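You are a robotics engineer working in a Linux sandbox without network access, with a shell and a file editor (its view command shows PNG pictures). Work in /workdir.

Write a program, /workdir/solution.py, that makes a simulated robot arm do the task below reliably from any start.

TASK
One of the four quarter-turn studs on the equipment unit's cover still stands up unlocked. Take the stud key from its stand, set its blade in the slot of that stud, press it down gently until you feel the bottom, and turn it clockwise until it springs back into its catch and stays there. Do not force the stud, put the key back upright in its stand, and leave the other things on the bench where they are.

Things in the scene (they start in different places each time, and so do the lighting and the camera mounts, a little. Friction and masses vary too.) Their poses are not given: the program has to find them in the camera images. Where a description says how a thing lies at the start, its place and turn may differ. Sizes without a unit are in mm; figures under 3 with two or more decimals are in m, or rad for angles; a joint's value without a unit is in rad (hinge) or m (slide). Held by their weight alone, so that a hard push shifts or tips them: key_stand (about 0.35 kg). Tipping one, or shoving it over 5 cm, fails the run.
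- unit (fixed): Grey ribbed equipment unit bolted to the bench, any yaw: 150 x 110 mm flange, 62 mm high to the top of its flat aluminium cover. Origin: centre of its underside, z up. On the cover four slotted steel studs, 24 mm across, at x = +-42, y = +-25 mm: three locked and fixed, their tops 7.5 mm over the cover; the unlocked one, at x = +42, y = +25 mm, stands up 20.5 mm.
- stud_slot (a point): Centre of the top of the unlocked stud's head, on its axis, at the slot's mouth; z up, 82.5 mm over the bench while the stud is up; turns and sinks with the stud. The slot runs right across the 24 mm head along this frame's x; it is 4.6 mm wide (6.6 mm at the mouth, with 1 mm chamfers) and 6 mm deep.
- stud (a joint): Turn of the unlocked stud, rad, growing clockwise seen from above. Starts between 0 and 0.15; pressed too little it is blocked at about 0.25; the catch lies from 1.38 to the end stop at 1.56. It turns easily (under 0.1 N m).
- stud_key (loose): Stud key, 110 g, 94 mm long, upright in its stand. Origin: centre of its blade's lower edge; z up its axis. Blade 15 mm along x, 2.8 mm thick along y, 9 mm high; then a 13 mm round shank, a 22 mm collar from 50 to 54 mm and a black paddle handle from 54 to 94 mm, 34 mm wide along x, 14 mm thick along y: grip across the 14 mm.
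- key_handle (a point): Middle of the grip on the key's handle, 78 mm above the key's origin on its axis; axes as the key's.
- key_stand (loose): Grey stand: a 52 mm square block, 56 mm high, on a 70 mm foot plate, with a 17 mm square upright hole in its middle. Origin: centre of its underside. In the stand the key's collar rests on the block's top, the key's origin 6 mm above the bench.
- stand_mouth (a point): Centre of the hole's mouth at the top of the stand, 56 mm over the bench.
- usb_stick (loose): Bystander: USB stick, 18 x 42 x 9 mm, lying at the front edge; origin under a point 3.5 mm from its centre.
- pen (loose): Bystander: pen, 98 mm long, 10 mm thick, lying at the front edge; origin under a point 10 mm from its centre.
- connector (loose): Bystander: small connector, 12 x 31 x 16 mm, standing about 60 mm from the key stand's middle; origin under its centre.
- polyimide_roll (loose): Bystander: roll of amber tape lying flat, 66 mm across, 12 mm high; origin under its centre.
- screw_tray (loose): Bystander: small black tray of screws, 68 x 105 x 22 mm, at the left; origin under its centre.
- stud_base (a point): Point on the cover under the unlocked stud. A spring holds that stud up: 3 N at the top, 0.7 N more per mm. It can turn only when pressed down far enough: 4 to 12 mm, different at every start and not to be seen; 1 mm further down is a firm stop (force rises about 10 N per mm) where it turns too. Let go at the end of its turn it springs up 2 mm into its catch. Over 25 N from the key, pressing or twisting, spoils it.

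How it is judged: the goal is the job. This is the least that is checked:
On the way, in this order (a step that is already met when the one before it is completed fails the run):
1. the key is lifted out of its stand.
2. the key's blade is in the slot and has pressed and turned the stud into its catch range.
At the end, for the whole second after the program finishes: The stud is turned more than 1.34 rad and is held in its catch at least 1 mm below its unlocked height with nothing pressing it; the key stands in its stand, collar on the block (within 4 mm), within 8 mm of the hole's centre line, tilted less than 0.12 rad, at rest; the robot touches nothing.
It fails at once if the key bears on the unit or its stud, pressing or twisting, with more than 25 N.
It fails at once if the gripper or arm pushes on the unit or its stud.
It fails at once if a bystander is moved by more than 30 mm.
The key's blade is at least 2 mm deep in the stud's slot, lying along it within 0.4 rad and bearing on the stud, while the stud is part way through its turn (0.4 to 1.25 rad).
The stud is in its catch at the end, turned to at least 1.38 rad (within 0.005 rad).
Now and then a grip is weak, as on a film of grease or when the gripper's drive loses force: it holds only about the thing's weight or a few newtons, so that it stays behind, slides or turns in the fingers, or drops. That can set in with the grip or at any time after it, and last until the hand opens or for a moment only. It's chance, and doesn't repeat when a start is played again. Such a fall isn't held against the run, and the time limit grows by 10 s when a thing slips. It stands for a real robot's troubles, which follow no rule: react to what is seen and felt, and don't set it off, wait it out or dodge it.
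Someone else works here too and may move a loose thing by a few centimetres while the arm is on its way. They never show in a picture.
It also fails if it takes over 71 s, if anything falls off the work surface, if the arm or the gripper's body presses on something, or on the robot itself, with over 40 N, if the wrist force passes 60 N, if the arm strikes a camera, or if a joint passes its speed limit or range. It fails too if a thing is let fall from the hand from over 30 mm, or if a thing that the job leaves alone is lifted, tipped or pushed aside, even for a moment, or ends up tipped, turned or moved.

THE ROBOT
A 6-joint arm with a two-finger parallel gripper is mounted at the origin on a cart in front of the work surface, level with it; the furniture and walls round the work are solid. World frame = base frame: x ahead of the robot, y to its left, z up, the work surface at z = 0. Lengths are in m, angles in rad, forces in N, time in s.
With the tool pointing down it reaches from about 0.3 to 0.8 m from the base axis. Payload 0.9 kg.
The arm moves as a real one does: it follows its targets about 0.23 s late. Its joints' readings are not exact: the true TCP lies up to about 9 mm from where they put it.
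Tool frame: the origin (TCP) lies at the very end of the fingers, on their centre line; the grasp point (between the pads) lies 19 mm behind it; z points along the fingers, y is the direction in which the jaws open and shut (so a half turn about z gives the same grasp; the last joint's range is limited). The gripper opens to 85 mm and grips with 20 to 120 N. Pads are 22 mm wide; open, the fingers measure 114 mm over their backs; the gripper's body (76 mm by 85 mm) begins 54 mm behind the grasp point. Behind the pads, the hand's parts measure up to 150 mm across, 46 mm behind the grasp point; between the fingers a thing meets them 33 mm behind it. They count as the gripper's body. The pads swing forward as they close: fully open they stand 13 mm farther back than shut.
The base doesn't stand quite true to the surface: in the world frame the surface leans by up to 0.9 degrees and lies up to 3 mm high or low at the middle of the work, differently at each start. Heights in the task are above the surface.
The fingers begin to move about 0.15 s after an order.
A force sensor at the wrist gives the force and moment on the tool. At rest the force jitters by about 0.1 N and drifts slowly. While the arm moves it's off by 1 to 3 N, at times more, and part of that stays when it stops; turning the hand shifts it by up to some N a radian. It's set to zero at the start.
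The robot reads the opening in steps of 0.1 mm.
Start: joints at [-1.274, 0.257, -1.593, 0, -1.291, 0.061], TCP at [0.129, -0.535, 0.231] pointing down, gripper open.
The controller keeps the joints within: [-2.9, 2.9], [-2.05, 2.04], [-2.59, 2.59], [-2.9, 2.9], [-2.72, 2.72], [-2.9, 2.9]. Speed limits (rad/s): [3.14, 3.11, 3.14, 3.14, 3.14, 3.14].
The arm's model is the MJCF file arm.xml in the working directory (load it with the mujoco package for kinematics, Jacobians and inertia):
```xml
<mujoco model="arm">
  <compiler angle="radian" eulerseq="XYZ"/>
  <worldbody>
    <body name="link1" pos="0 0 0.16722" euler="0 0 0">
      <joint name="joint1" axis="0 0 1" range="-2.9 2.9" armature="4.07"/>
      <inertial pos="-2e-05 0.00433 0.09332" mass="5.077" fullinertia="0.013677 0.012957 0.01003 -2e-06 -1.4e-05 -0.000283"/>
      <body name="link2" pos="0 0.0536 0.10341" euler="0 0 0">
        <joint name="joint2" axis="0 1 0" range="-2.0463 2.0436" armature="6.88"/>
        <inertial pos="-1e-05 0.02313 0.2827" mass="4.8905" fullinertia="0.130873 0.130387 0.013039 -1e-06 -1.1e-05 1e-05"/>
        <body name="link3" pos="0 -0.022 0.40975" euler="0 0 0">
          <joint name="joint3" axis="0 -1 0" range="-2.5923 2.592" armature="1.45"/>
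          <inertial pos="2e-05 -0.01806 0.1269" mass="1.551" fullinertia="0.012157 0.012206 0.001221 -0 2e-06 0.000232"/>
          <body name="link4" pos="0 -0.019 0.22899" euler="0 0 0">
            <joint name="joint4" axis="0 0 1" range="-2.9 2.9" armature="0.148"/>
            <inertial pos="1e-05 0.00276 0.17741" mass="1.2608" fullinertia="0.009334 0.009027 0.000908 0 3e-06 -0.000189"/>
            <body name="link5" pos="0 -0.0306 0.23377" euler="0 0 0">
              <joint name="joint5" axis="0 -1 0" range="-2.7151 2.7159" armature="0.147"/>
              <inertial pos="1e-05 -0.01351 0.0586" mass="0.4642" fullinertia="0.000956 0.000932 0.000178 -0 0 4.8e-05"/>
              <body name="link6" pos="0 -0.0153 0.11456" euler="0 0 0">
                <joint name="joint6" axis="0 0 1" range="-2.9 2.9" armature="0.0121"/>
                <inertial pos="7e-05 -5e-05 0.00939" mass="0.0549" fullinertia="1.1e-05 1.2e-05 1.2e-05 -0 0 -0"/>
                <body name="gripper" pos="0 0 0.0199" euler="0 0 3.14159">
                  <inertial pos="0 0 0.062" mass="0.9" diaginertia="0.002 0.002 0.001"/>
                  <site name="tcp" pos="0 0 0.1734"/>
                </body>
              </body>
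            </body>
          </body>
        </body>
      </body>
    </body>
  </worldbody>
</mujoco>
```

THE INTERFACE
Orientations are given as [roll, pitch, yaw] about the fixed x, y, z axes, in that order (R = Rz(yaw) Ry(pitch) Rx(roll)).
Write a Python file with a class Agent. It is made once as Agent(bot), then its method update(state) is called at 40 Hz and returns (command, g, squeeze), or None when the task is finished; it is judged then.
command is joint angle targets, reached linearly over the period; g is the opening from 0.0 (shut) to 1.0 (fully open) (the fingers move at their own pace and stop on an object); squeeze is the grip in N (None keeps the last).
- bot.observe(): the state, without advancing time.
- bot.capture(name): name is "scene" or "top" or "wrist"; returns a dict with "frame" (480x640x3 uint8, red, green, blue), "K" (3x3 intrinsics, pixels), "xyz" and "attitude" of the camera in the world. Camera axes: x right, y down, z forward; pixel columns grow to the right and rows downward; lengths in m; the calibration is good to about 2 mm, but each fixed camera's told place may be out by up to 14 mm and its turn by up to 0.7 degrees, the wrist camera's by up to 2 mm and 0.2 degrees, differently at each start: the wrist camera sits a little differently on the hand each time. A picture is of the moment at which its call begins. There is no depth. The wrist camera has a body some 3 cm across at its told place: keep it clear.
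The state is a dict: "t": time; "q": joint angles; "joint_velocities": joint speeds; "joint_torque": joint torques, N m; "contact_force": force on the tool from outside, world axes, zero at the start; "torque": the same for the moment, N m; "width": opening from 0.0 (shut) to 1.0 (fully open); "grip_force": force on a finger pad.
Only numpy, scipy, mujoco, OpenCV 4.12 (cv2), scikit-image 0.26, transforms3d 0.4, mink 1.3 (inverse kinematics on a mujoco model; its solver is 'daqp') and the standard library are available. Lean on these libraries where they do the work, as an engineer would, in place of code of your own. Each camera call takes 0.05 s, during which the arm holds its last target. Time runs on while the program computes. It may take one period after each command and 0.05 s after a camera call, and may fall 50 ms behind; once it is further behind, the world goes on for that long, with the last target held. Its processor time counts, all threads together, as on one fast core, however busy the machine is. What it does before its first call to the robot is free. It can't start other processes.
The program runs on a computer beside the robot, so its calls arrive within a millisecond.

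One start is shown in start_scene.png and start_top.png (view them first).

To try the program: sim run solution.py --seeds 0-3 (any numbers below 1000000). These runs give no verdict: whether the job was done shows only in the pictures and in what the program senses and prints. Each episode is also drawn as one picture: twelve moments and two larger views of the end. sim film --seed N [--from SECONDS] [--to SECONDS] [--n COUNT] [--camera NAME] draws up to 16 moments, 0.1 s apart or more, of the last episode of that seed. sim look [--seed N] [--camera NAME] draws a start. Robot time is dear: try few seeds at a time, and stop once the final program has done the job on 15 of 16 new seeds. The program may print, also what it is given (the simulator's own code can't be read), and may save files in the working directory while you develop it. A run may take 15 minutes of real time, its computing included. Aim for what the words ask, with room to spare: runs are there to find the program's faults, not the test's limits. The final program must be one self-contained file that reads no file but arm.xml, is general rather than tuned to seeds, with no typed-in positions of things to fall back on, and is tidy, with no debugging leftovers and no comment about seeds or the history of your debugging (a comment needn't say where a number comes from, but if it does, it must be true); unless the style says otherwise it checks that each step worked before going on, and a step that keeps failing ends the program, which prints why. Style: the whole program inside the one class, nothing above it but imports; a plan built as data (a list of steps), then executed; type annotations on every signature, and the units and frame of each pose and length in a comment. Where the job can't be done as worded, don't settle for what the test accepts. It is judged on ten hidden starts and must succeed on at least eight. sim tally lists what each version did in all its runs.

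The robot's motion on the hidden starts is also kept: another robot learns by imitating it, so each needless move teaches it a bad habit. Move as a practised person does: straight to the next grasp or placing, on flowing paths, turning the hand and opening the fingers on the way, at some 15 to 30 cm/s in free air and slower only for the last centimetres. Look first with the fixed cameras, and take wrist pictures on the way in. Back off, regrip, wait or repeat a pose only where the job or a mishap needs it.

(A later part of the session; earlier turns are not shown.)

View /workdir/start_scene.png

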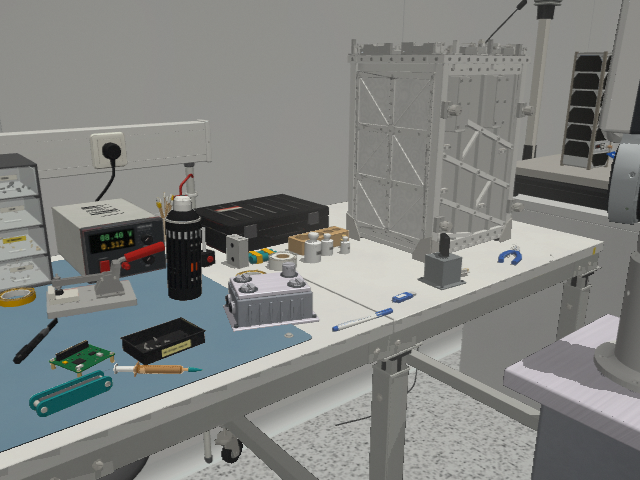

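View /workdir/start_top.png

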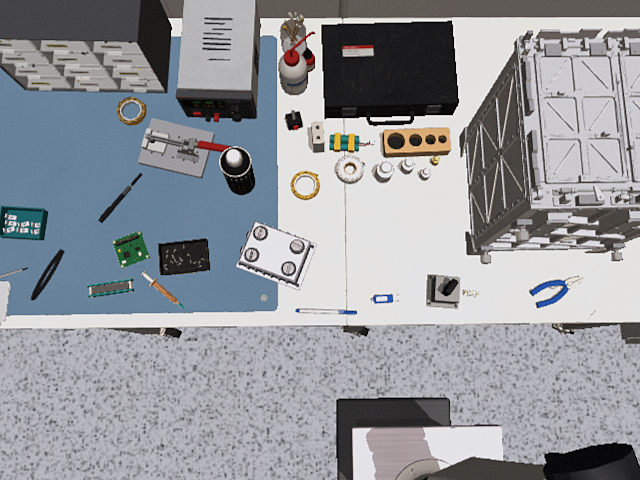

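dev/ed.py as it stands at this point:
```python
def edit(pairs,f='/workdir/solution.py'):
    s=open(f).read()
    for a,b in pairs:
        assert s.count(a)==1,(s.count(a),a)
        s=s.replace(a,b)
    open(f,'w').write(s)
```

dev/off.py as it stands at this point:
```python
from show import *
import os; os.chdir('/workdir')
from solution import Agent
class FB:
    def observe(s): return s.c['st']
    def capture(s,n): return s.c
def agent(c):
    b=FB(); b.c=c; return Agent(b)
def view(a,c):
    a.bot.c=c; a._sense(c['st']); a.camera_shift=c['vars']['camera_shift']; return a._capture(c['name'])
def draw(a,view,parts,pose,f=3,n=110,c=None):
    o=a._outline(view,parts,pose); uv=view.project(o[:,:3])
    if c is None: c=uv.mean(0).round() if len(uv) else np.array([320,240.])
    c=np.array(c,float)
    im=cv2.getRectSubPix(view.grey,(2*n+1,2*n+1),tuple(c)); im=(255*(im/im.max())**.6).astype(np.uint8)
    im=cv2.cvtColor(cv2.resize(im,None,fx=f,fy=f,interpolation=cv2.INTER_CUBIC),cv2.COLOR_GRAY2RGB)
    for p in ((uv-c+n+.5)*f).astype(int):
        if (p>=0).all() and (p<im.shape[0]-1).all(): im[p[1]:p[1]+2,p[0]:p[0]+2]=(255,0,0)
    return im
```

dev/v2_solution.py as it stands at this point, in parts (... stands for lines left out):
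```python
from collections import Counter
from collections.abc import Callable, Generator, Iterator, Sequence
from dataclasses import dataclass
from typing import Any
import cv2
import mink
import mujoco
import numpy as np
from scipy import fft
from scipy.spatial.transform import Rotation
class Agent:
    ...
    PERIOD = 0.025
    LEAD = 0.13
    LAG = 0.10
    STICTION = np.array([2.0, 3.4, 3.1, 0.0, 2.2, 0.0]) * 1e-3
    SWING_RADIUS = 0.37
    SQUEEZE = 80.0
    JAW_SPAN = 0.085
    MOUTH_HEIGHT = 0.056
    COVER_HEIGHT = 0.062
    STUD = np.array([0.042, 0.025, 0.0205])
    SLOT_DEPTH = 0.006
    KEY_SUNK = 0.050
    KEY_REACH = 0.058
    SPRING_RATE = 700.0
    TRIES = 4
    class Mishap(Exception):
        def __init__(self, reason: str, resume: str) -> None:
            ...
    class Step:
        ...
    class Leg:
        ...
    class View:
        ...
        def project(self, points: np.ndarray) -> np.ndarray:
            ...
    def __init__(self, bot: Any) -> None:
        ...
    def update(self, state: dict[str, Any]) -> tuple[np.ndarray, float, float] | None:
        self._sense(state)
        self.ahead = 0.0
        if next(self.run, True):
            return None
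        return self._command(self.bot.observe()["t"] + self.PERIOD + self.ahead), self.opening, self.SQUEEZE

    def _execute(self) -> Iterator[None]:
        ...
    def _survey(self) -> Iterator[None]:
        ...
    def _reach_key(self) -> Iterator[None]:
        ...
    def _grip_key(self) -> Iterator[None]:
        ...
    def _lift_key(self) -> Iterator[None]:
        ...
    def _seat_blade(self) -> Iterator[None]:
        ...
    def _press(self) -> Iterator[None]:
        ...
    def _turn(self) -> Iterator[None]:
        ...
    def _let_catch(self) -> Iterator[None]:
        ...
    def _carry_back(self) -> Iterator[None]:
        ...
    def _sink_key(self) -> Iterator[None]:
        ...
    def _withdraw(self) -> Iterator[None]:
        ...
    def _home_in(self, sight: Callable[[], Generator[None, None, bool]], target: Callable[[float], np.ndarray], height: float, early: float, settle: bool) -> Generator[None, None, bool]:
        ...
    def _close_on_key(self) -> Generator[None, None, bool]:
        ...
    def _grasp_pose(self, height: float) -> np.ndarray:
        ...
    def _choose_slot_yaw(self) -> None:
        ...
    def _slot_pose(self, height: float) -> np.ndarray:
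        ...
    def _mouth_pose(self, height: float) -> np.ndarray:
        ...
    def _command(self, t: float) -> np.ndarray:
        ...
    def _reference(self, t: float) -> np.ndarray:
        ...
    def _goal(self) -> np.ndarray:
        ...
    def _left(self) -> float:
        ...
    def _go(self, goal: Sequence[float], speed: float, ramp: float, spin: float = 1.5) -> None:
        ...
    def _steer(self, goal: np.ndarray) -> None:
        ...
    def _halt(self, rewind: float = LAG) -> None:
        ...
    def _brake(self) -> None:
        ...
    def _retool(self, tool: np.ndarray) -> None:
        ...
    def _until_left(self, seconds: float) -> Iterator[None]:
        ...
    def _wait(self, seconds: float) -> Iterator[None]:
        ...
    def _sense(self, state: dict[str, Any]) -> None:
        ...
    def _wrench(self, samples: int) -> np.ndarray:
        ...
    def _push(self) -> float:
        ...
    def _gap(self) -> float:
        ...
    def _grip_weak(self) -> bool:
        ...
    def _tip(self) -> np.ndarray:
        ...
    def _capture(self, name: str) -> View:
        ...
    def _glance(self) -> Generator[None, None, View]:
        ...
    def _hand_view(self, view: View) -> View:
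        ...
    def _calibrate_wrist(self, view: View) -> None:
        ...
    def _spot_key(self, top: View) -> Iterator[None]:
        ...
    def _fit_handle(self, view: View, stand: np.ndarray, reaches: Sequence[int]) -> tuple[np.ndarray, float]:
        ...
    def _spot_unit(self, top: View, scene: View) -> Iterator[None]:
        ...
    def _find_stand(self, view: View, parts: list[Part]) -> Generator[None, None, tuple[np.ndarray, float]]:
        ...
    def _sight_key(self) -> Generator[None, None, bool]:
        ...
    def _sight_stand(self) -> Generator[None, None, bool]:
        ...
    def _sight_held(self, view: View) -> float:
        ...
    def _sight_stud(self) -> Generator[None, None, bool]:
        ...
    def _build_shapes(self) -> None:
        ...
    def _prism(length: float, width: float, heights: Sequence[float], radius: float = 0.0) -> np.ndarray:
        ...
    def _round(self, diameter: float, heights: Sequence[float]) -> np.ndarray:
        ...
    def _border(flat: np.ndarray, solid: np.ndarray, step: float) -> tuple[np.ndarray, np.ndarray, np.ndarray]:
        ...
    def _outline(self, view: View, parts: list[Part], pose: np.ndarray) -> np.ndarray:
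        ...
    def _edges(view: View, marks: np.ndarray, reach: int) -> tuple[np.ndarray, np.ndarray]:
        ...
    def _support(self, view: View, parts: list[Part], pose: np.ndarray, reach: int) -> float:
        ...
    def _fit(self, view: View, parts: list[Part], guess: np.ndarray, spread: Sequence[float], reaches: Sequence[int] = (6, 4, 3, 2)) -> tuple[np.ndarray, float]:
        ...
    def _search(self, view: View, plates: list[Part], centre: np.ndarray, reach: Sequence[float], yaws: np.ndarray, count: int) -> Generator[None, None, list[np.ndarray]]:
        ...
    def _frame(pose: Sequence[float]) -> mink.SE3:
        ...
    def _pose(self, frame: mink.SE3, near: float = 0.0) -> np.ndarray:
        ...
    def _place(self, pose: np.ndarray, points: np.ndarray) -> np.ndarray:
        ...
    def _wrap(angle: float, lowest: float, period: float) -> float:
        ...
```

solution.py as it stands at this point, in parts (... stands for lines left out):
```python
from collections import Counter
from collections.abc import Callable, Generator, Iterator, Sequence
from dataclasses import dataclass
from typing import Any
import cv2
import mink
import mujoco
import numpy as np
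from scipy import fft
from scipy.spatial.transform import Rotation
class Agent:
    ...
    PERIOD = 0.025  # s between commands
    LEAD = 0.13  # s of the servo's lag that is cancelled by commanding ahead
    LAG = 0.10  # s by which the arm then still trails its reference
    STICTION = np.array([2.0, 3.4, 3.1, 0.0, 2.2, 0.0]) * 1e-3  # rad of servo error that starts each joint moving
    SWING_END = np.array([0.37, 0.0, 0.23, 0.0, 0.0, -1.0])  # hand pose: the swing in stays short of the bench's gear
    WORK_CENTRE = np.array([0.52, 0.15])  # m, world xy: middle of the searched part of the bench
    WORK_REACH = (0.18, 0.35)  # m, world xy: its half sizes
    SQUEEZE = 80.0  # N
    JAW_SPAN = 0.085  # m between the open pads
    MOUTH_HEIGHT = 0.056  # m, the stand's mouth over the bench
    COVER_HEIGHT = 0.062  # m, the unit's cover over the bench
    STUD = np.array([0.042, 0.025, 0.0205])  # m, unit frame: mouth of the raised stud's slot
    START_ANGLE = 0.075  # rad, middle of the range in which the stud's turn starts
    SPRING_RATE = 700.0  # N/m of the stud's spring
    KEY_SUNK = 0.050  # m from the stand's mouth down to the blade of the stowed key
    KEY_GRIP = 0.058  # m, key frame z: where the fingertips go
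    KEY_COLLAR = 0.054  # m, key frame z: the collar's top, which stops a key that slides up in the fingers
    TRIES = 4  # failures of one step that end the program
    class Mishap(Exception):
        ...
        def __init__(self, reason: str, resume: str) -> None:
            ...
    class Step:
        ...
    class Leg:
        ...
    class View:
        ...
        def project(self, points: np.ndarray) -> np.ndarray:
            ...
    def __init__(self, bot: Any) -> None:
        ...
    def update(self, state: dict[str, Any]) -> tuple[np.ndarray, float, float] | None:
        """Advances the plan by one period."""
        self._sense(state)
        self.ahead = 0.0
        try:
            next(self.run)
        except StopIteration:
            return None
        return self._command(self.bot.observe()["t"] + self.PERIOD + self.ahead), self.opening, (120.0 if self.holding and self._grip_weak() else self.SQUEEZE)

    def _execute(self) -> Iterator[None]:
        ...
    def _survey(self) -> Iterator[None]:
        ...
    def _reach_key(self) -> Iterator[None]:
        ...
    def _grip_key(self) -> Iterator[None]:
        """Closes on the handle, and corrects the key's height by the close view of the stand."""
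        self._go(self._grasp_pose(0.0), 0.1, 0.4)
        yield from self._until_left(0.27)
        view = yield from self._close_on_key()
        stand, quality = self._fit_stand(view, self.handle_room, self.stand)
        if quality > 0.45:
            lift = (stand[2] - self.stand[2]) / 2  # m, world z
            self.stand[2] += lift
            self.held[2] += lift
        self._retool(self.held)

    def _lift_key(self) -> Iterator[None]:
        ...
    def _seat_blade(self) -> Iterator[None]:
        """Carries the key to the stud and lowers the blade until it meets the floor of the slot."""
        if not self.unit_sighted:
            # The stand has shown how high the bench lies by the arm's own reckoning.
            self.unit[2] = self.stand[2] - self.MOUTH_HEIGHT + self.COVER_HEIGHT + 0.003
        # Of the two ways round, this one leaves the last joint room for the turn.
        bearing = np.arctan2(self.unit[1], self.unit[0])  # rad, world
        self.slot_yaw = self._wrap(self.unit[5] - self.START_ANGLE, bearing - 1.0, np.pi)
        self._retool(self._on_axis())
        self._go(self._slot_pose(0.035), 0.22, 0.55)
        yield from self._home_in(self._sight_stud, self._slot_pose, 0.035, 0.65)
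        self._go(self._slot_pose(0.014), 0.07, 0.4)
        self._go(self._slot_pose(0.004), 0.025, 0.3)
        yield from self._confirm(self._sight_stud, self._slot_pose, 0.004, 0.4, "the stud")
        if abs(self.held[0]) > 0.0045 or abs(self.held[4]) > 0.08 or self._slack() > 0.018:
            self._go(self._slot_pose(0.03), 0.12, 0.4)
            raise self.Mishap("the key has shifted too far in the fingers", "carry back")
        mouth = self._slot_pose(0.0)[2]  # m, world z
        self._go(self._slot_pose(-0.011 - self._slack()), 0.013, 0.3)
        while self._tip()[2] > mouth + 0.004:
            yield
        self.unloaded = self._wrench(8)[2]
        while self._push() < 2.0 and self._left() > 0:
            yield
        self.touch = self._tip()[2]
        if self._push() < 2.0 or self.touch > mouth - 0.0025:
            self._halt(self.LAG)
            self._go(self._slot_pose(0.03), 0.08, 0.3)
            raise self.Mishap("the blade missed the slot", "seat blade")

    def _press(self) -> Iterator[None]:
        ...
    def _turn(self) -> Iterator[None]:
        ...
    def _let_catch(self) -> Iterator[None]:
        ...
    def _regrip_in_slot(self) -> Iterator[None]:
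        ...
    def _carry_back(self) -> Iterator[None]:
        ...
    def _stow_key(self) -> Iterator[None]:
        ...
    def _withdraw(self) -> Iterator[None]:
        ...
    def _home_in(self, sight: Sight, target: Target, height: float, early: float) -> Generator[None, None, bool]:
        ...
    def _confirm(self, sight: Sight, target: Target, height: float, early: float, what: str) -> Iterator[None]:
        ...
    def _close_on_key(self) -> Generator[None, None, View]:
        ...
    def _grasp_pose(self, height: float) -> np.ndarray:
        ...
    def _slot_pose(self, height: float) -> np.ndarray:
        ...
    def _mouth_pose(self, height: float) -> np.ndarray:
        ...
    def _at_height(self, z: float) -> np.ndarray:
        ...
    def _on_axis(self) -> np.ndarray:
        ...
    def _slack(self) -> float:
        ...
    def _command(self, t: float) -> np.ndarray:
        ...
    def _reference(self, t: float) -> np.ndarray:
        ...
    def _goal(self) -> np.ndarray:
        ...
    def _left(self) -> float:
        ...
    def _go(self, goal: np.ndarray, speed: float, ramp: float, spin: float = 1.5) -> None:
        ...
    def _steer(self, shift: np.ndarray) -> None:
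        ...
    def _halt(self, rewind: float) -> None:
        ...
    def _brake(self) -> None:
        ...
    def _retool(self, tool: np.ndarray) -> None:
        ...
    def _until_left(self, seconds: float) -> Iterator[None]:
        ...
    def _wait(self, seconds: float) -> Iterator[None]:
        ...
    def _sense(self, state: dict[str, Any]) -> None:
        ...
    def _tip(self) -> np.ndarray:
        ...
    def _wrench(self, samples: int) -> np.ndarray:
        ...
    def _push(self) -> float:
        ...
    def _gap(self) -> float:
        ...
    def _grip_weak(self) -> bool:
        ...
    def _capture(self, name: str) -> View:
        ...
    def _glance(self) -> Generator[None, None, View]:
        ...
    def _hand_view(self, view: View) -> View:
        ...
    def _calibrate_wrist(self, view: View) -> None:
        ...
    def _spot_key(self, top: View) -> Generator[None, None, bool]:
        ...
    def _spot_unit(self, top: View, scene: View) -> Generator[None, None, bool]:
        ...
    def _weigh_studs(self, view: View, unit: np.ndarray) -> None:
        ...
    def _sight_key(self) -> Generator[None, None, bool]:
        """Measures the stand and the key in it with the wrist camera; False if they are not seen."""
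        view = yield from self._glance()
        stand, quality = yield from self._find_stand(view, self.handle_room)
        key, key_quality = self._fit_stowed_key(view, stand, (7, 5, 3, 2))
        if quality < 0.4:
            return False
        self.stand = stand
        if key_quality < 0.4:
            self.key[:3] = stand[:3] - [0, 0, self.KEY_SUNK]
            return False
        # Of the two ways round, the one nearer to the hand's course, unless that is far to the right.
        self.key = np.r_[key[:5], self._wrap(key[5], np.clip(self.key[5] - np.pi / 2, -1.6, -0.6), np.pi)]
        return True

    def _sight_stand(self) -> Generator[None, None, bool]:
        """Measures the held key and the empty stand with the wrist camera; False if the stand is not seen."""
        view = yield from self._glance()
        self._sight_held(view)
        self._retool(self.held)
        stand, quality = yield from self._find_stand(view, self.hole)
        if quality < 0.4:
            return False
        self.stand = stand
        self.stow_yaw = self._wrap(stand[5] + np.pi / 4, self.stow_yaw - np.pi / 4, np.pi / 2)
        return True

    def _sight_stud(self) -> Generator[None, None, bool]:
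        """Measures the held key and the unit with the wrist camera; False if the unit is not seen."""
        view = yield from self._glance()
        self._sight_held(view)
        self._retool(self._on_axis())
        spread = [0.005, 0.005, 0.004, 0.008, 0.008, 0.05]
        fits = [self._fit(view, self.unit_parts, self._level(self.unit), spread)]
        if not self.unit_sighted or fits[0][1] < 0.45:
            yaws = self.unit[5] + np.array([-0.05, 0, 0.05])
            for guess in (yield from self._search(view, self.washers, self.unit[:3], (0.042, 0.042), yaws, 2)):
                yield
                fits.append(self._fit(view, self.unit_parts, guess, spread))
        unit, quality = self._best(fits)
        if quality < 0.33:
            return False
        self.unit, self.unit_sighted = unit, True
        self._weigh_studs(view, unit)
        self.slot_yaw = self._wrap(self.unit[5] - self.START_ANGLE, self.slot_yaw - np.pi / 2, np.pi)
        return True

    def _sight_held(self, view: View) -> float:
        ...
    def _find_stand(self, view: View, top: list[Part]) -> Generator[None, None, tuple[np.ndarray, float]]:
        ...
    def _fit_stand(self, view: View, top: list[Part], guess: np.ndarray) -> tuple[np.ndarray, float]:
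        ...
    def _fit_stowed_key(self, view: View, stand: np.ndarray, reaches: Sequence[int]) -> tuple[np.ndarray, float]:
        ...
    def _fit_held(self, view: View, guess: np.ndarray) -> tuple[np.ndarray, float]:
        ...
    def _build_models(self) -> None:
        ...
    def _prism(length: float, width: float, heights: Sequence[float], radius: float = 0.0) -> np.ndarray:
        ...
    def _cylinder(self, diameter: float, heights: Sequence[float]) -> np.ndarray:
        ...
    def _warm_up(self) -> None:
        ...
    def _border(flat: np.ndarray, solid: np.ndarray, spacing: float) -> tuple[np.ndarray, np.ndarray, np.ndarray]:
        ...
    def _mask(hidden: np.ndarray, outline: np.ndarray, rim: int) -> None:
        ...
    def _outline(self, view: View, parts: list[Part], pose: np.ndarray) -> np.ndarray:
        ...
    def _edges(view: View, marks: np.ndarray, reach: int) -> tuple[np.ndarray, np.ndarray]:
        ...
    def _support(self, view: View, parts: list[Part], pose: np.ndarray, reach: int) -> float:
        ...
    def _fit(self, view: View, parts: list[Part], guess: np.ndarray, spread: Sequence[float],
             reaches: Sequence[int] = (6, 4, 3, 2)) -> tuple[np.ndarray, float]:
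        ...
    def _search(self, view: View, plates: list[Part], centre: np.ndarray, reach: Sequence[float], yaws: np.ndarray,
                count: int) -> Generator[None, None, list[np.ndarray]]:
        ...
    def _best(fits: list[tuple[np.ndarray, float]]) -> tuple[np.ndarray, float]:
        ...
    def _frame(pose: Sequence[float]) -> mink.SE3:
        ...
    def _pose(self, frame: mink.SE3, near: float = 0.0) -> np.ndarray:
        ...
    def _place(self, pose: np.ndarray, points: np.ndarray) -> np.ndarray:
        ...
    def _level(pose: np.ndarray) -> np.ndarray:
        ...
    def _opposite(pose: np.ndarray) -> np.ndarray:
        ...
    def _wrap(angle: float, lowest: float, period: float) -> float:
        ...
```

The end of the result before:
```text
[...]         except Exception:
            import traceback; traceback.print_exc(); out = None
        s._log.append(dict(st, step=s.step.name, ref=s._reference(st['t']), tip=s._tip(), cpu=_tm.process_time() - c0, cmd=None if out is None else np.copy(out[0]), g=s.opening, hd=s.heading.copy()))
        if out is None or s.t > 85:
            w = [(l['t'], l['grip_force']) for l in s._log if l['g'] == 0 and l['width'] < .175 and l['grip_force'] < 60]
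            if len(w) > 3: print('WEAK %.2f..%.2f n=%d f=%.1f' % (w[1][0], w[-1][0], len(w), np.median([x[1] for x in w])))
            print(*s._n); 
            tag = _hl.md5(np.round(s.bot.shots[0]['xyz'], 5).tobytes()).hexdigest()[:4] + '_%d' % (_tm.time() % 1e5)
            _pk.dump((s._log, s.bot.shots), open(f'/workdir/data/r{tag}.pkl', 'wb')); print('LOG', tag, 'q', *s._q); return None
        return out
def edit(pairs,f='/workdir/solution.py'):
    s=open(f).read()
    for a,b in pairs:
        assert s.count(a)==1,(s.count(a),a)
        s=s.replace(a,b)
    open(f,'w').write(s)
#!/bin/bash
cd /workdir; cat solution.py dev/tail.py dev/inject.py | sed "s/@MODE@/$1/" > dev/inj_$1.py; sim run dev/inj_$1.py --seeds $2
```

```bash
cd /workdir && cat > /tmp/e1.py <<'EOF'
import sys; sys.path.insert(0,'/workdir/dev')
from ed import edit
edit([
("self.opening, (120.0 if self.holding and self._grip_weak() else self.SQUEEZE)","self.opening, self.SQUEEZE"),
("""        stand, quality = self._fit_stand(view, self.handle_room, self.stand)
        if quality > 0.45:
            lift""","""        spread = [0.002, 0.002, 0.002, 0.01, 0.01, 0.1]
        stand, quality = self._fit(view, self.handle_room + self.stand_parts, self._level(self.stand), spread, (3, 2, 2))
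        if quality > 0.45:
            lift"""),
("""        self.touch = self._tip()[2]
        if self._push() < 2.0 or self.touch > mouth - 0.0025:
""","""        # A high touch is a miss, unless a fresh approach ends at the very same height.
        repeated, self.touch = abs(self._tip()[2] - self.touch) < 0.0007, self._tip()[2]
        if self._push() < 2.0 or (self.touch > mouth - 0.002 and not repeated):
"""),
("""        key, key_quality = self._fit_stowed_key(view, stand, (7, 5, 3, 2))
        if quality < 0.4:""","""        key, key_quality = self._fit_stowed_key(view, stand, (7, 5, 3, 2))
        if quality < 0.37:"""),
("        if key_quality < 0.4:","        if key_quality < 0.35:"),
("""self.hole)
        if quality < 0.4:""","""self.hole)
        if quality < 0.37:"""),
("        if quality < 0.33:","        if quality < 0.29:"),
])
EOF
python3 /tmp/e1.py; awk 'length>120' solution.py
cat > dev/t13.py <<'EOF'
from off import *
np.set_printoptions(precision=1)
ims=[]
for i,f in enumerate(sorted(glob.glob('data/g*'))):
    g=pickle.load(open(f,'rb')); a=agent(g)
    a.bot.c=dict(g['wrist'],st=g['st']); v=a._capture('wrist')
    view = a._hand_view(v)
    view.hidden[:] = 1
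    view.hidden[270:340, 20:440] = view.hidden[340:368, 110:390] = view.hidden[368:400, 110:300] = 0
    pads, q = a._fit(view, a.pads, np.zeros(6), [0.0015, 0.0015, 0.0015, 0, 0, 0], (8, 5, 3, 2))
    print(i,pads[:3]*1e3,'%.2f'%q)
    if q<0.6:
        im=g['wrist']['frame'].copy(); o=a._outline(view,a.pads,pads); uv=view.project(o[:,:3]).round().astype(int); im[uv[:,1],uv[:,0]]=(255,0,0)
        ims.append(cv2.resize(im[240:440,:480],None,fx=1.5,fy=1.5))
while len(ims)%2: ims.append(ims[0]*0)
save('a',np.vstack([np.hstack(ims[i:i+2]) for i in range(0,len(ims),2)]))
EOF
cd dev && python3 t13.py
```

```text
        stand, quality = self._fit(view, self.handle_room + self.stand_parts, self._level(self.stand), spread, (3, 2, 2))
0 [ 0.3 -1.3  1.3] 0.83
1 [-1.2 -1.5  0. ] 0.83
2 [-0.6  0.1  0.7] 0.79
3 [-0.9 -1.9  1.1] 0.79
4 [ 0.5 -1.3 -1. ] 0.74
5 [ 1.6 -1.7 -0.4] 0.79
6 [ 0.1 -1.9  1.9] 0.81
7 [ 0.1 -0.7  0.8] 0.81
8 [-0.7 -1.4  1. ] 0.82
9 [ 0.9 -0.9 -1.4] 0.79
10 [-0.5 -2.1  0.2] 0.79
11 [-0.9 -1.   0.4] 0.74
12 [ 0.4 -3.   0.8] 0.80
13 [-0.7 -0.7  0.6] 0.74
14 [ 0.1 -1.8 -0.2] 0.79
15 [ 0.4 -1.5  1.1] 0.75
16 [-1.1 -1.  -0.7] 0.77
17 [ 0.8 -3.   0.4] 0.83
18 [-0.9 -1.2  1.4] 0.83
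19 [-0.5 -1.6  0.6] 0.77
20 [ 0.4 -2.3  0.8] 0.83
21 [ 1.9 -1.3  0.2] 0.81
22 [-0.5 -1.2 -0.6] 0.82
23 [ 1.  -1.1 -1.5] 0.77
24 [ 1.  -1.2 -1.5] 0.81
25 [ 1.9 -0.1 -0.1] 0.82
26 [ 0.6 -0.5 -0.4] 0.82
27 [ 0.5 -0.8 -0.5] 0.30
28 [ 0.6 -0.2 -0.2] 0.80
29 [ 1.3 -2.4  1.1] 0.82
30 [-0.3 -1.5 -0.7] 0.79
31 [-0.2 -1.   1.1] 0.80
32 [ 0.4 -1.9  0.6] 0.82
33 [-1.1 -1.3 -0.3] 0.77
34 [-0.3 -0.5  0.2] 0.81
35 [-0.4 -0.7 -0.3] 0.81
36 [ 1.7 -2.3  0.4] 0.76
37 [-0.4 -0.4 -0.3] 0.76
38 [ 2.2 -1.6  1.9] 0.26
39 [ 0.9 -0.5 -0. ] 0.75
40 [ 0.4 -2.   1.1] 0.84
41 [ 1.5 -1.2  1. ] 0.83
42 [ 1.3  0.2 -0.6] 0.75
43 [-0.3 -0.6 -1.3] 0.80
44 [ 0.8  0.4 -0.5] 0.77
45 [ 2.  -1.8  0.1] 0.79
46 [1.1 1.1 0.7] 0.78
47 [-0.8 -0.6  0.8] 0.80
48 [ 0.3 -0.7  0.9] 0.79
49 [-0.8 -1.6  1.6] 0.81
50 [-1.  -1.8  0.7] 0.77
51 [-0.2 -1.5 -0.8] 0.82
52 [-0.7 -1.5  1.9] 0.83
53 [ 0.6 -0.7 -1.8] 0.77
54 [ 2.3 -1.5  2.9] 0.28
55 [ 0.1 -1.7 -1.2] 0.79
```

View /workdir/pics/a.png

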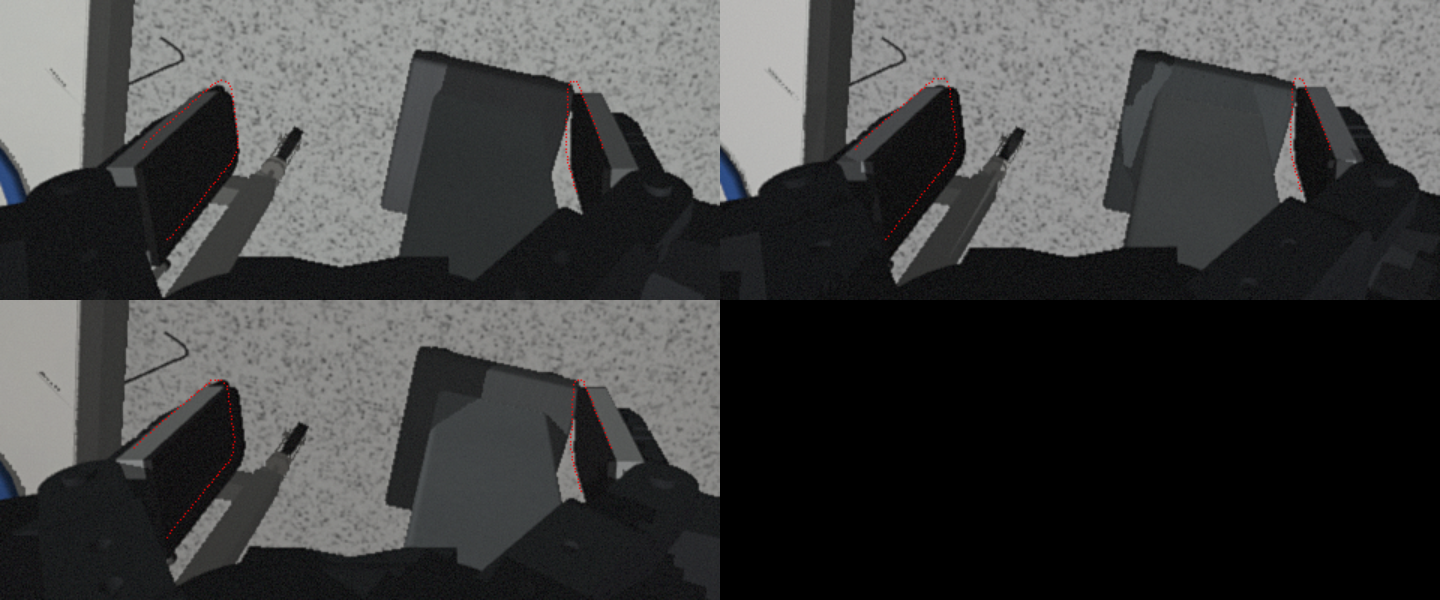

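```bash
cd /workdir && cat > dev/t13.py <<'EOF'
from off import *
import time
np.set_printoptions(precision=1)
for i,f in enumerate(sorted(glob.glob('data/g*'))):
    g=pickle.load(open(f,'rb')); a=agent(g)
    a.bot.c=dict(g['wrist'],st=g['st']); v=a._capture('wrist')
    view = a._hand_view(v)
    view.hidden[:] = 1
    view.hidden[270:340, 20:440] = view.hidden[340:368, 110:390] = view.hidden[368:400, 110:300] = 0
    pads, q = a._fit(view, a.pads, np.zeros(6), [0.0015, 0.0015, 0.0015, 0, 0, 0], (8, 5, 3, 2))
    t=time.process_time()
    fits=[a._fit(view, a.pads, np.array([x,y,0,0,0,0]), [0.0015, 0.0015, 0.0015, 0, 0, 0], (8, 5, 3, 2)) for x in(-.0012,.0012) for y in (-.002,0)]
    t=time.process_time()-t
    p2,q2=a._best(fits)
    print(i,pads[:3]*1e3,'%.2f'%q,p2[:3]*1e3,'%.2f'%q2,np.array([f[1] for f in fits])*100,'%.3f'%t)
EOF
cd dev && python3 t13.py
```

```text
0 [ 0.3 -1.3  1.3] 0.83 [ 0.3 -1.3  1.3] 0.83 [82.9 82.9 82.8 82.8] 0.050
1 [-1.2 -1.5  0. ] 0.83 [-1.2 -1.5  0. ] 0.83 [82.9 82.7 82.9 32.3] 0.057
2 [-0.6  0.1  0.7] 0.79 [-0.6  0.1  0.7] 0.79 [78.8 78.7 78.6 77.9] 0.068
3 [-0.9 -1.9  1.1] 0.79 [-0.9 -1.9  1.1] 0.80 [79.5 79.4 79.  26.2] 0.069
4 [ 0.5 -1.3 -1. ] 0.74 [ 0.5 -1.3 -1. ] 0.74 [74.1 74.2 73.9 74. ] 0.066
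5 [ 1.6 -1.7 -0.4] 0.79 [ 1.6 -1.7 -0.4] 0.79 [78.4 78.8 78.6 78.6] 0.064
6 [ 0.1 -1.9  1.9] 0.81 [ 0.1 -1.9  1.8] 0.81 [80.7 80.6 80.5 80.8] 0.068
7 [ 0.1 -0.7  0.8] 0.81 [ 0.1 -0.7  0.8] 0.81 [81.1 81.  81.1 81.4] 0.071
8 [-0.7 -1.4  1. ] 0.82 [-0.7 -1.4  1. ] 0.82 [82.  81.9 81.9 29.2] 0.066
9 [ 0.9 -0.9 -1.4] 0.79 [ 0.9 -0.9 -1.4] 0.79 [78.6 78.6 78.7 78.7] 0.063
10 [-0.5 -2.1  0.2] 0.79 [-0.5 -2.1  0.3] 0.79 [79.1 79.1 79.1 28. ] 0.051
11 [-0.9 -1.   0.4] 0.74 [-0.9 -1.   0.4] 0.74 [73.7 73.8 73.7 73.6] 0.051
12 [ 0.4 -3.   0.8] 0.80 [ 0.4 -3.   0.8] 0.80 [80.2 79.8 80.3 31.5] 0.061
13 [-0.7 -0.7  0.6] 0.74 [-0.7 -0.7  0.6] 0.74 [73.8 73.6 73.7 73.8] 0.075
14 [ 0.1 -1.8 -0.2] 0.79 [ 0.1 -1.8 -0.2] 0.79 [78.6 78.7 78.4 78.5] 0.064
15 [ 0.4 -1.5  1.1] 0.75 [ 0.4 -1.4  1. ] 0.75 [74.8 75.1 74.8 74.7] 0.078
16 [-1.1 -1.  -0.7] 0.77 [-1.1 -1.  -0.7] 0.77 [77.1 77.1 76.7 77. ] 0.058
17 [ 0.8 -3.   0.4] 0.83 [ 0.8 -3.   0.4] 0.84 [84.  42.4 84.1 20.1] 0.050
18 [-0.9 -1.2  1.4] 0.83 [-0.9 -1.2  1.4] 0.83 [82.8 83.2 83.1 32.4] 0.048
19 [-0.5 -1.6  0.6] 0.77 [-0.5 -1.6  0.6] 0.77 [77.3 77.2 77.1 77. ] 0.059
20 [ 0.4 -2.3  0.8] 0.83 [ 0.4 -2.3  0.8] 0.82 [82.4 82.3 82.3 38.9] 0.054
21 [ 1.9 -1.3  0.2] 0.81 [ 1.9 -1.3  0.2] 0.81 [80.5 80.7 81.  80.8] 0.074
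22 [-0.5 -1.2 -0.6] 0.82 [-0.5 -1.2 -0.6] 0.82 [82.  82.4 82.  82.1] 0.069
23 [ 1.  -1.1 -1.5] 0.77 [ 1.  -1.1 -1.5] 0.77 [76.6 76.9 76.8 77.1] 0.068
24 [ 1.  -1.2 -1.5] 0.81 [ 1.  -1.2 -1.5] 0.81 [81.2 81.2 81.2 81.2] 0.065
25 [ 1.9 -0.1 -0.1] 0.82 [ 1.9 -0.1 -0.1] 0.82 [31.3 82.2 82.3 82.3] 0.066
26 [ 0.6 -0.5 -0.4] 0.82 [ 0.6 -0.5 -0.4] 0.82 [81.9 81.7 81.6 81.6] 0.058
27 [ 0.5 -0.8 -0.5] 0.30 [-1.6 -1.6  1.1] 0.81 [80.5 80.5 80.3 29.9] 0.060
28 [ 0.6 -0.2 -0.2] 0.80 [ 0.6 -0.2 -0.2] 0.80 [79.7 79.4 79.6 79.4] 0.056
29 [ 1.3 -2.4  1.1] 0.82 [ 1.3 -2.4  1.1] 0.82 [82.  82.1 81.9 81.8] 0.052
30 [-0.3 -1.5 -0.7] 0.79 [-0.3 -1.5 -0.7] 0.79 [79.4 79.4 79.3 79.3] 0.060
31 [-0.2 -1.   1.1] 0.80 [-0.2 -1.   1.1] 0.80 [79.4 79.6 79.7 79.6] 0.059
32 [ 0.4 -1.9  0.6] 0.82 [ 0.4 -1.9  0.6] 0.82 [82.  82.1 82.1 82.4] 0.054
33 [-1.1 -1.3 -0.3] 0.77 [-1.1 -1.3 -0.3] 0.77 [77.2 77.2 77.1 31. ] 0.067
34 [-0.3 -0.5  0.2] 0.81 [-0.3 -0.5  0.2] 0.81 [81.2 81.1 81.1 81.1] 0.059
35 [-0.4 -0.7 -0.3] 0.81 [-0.4 -0.7 -0.3] 0.81 [81.2 81.1 81.4 81. ] 0.068
36 [ 1.7 -2.3  0.4] 0.76 [ 1.7 -2.3  0.4] 0.76 [76.1 76.  76.1 76. ] 0.060
37 [-0.4 -0.4 -0.3] 0.76 [-0.4 -0.4 -0.3] 0.76 [76.1 76.  75.9 76. ] 0.055
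38 [ 2.2 -1.6  1.9] 0.26 [-0.9 -2.9  0.1] 0.84 [83.7 83.6 83.6 33.6] 0.058
39 [ 0.9 -0.5 -0. ] 0.75 [ 0.9 -0.5 -0. ] 0.75 [74.7 74.7 73.9 74.4] 0.056
40 [ 0.4 -2.   1.1] 0.84 [ 0.4 -2.   1.1] 0.84 [83.9 84.  83.9 84. ] 0.052
41 [ 1.5 -1.2  1. ] 0.83 [ 1.5 -1.2  1.1] 0.83 [82.5 82.6 82.7 82.5] 0.053
42 [ 1.3  0.2 -0.6] 0.75 [ 1.3  0.2 -0.6] 0.75 [32.6 74.4 74.7 74.4] 0.062
43 [-0.3 -0.6 -1.3] 0.80 [-0.3 -0.6 -1.3] 0.80 [80.  80.1 80.2 80.1] 0.069
44 [ 0.8  0.4 -0.5] 0.77 [ 0.8  0.4 -0.5] 0.77 [32.7 76.8 76.6 76.9] 0.061
45 [ 2.  -1.8  0.1] 0.79 [ 2.  -1.8  0.1] 0.79 [79.  78.9 79.1 78.9] 0.067
46 [1.1 1.1 0.7] 0.78 [1.1 1.1 0.7] 0.78 [20.2 78.  21.8 78. ] 0.045
47 [-0.8 -0.6  0.8] 0.80 [-0.8 -0.6  0.8] 0.80 [80.1 80.  80.1 80.1] 0.065
48 [ 0.3 -0.7  0.9] 0.79 [ 0.3 -0.7  0.9] 0.79 [78.6 78.8 78.6 78.8] 0.065
49 [-0.8 -1.6  1.6] 0.81 [-0.8 -1.6  1.6] 0.81 [81.2 81.3 81.  30. ] 0.060
50 [-1.  -1.8  0.7] 0.77 [-1.  -1.8  0.8] 0.77 [77.2 77.2 77.1 31. ] 0.065
51 [-0.2 -1.5 -0.8] 0.82 [-0.2 -1.5 -0.8] 0.82 [81.7 81.8 81.7 81.6] 0.068
52 [-0.7 -1.5  1.9] 0.83 [-0.7 -1.5  1.9] 0.83 [82.8 82.7 83.  30.2] 0.054
53 [ 0.6 -0.7 -1.8] 0.77 [ 0.6 -0.7 -1.8] 0.77 [77.1 77.  76.7 76.9] 0.054
54 [ 2.3 -1.5  2.9] 0.28 [-0.7 -2.8  0.1] 0.83 [83.4 83.2 83.1 27.8] 0.062
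55 [ 0.1 -1.7 -1.2] 0.79 [ 0.1 -1.7 -1.2] 0.79 [79.  79.1 79.1 79.1] 0.050
```

```bash
cd /workdir && cat > dev/t14.py <<'EOF'
from off import *
import os
np.set_printoptions(precision=1)
R=[]
for f in sorted(glob.glob('data/r*'),key=os.path.getmtime)[-26:]:
    L,S=pickle.load(open(f,'rb'))
    a=[s['vars']['camera_shift'] for s in S if s['step']=='reach key'][0]; b=S[-1]['vars']['camera_shift']
    print(f,a*1e3,b*1e3); R.append(np.r_[a,b-a]*1e3)
print(np.mean(R,0),np.std(R,0))
EOF
cd dev && python3 t14.py
```

```text
data/r176b_19486.pkl [0.9 1.7 0.4] [0.9 1.7 0.4]
data/re6ed_20223.pkl [ 0.2  1.7 -0.8] [ 0.2  1.8 -0.8]
data/r5d39_20226.pkl [-1.4  1.1 -1.7] [-1.4  1.  -1.7]
data/rdc9c_20229.pkl [-0.6  2.2 -1. ] [-0.6  2.  -1. ]
data/r176b_20230.pkl [0.9 1.7 0.4] [0.9 1.4 0.4]
data/r3a01_20259.pkl [ 0.3  0.9 -1.3] [ 0.3  0.8 -1.3]
data/r8290_20262.pkl [-1.  -0.6 -1.5] [-1.  -1.  -1.5]
data/r3339_20420.pkl [-1.4  0.9 -1.5] [-1.4  0.9 -1.5]
data/rfaac_20470.pkl [ 0.9  1.5 -1.7] [ 0.9  1.3 -1.7]
data/rc9e0_20527.pkl [ 0.2  0.2 -0.4] [ 0.2 -0.  -0.4]
data/r588c_20571.pkl [-0.3  1.3 -1.1] [-0.3  1.  -1.1]
data/r87b2_20679.pkl [-0.8  1.3 -0.7] [-0.8  1.2 -0.7]
data/r588c_20723.pkl [-0.3  1.3 -1.1] [-0.3  1.  -1.1]
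data/r3817_20807.pkl [0.6 1.5 0.2] [0.6 1.2 0.2]
data/r107a_20887.pkl [-1.3  2.6 -0.4] [-1.3  2.5 -0.4]
data/rbce3_20892.pkl [1.  1.3 0.2] [1.  1.  0.2]
data/r5429_20898.pkl [-2.1  1.3 -0.1] [-2.1  1.  -0.1]
data/rb1b1_20908.pkl [-0.5  1.  -1.2] [-0.5  0.7 -1.2]
data/r9e6d_20957.pkl [ 1.   0.4 -0.4] [ 1.   0.2 -0.4]
data/r23a7_20969.pkl [-0.3  2.   0.5] [-0.3  1.8  0.5]
data/r444b_20978.pkl [0.3 0.7 0.9] [0.3 0.6 0.9]
data/r3ab8_20980.pkl [1.1 1.7 0.7] [1.1 1.6 0.7]
data/r8cae_21033.pkl [-0.9  2.1 -0.5] [-0.9  1.9 -0.5]
data/re821_21049.pkl [-1.3  1.2 -1.7] [-1.3  1.1 -1.7]
data/r7c65_21057.pkl [ 0.2 -0.   0.9] [ 0.2 -0.4  0.9]
data/r8967_21071.pkl [ 0.7  1.6 -0.9] [ 0.7  1.4 -0.9]
[-0.2  1.3 -0.5  0.  -0.2  0. ] [0.9 0.7 0.8 0.  0.1 0. ]
```

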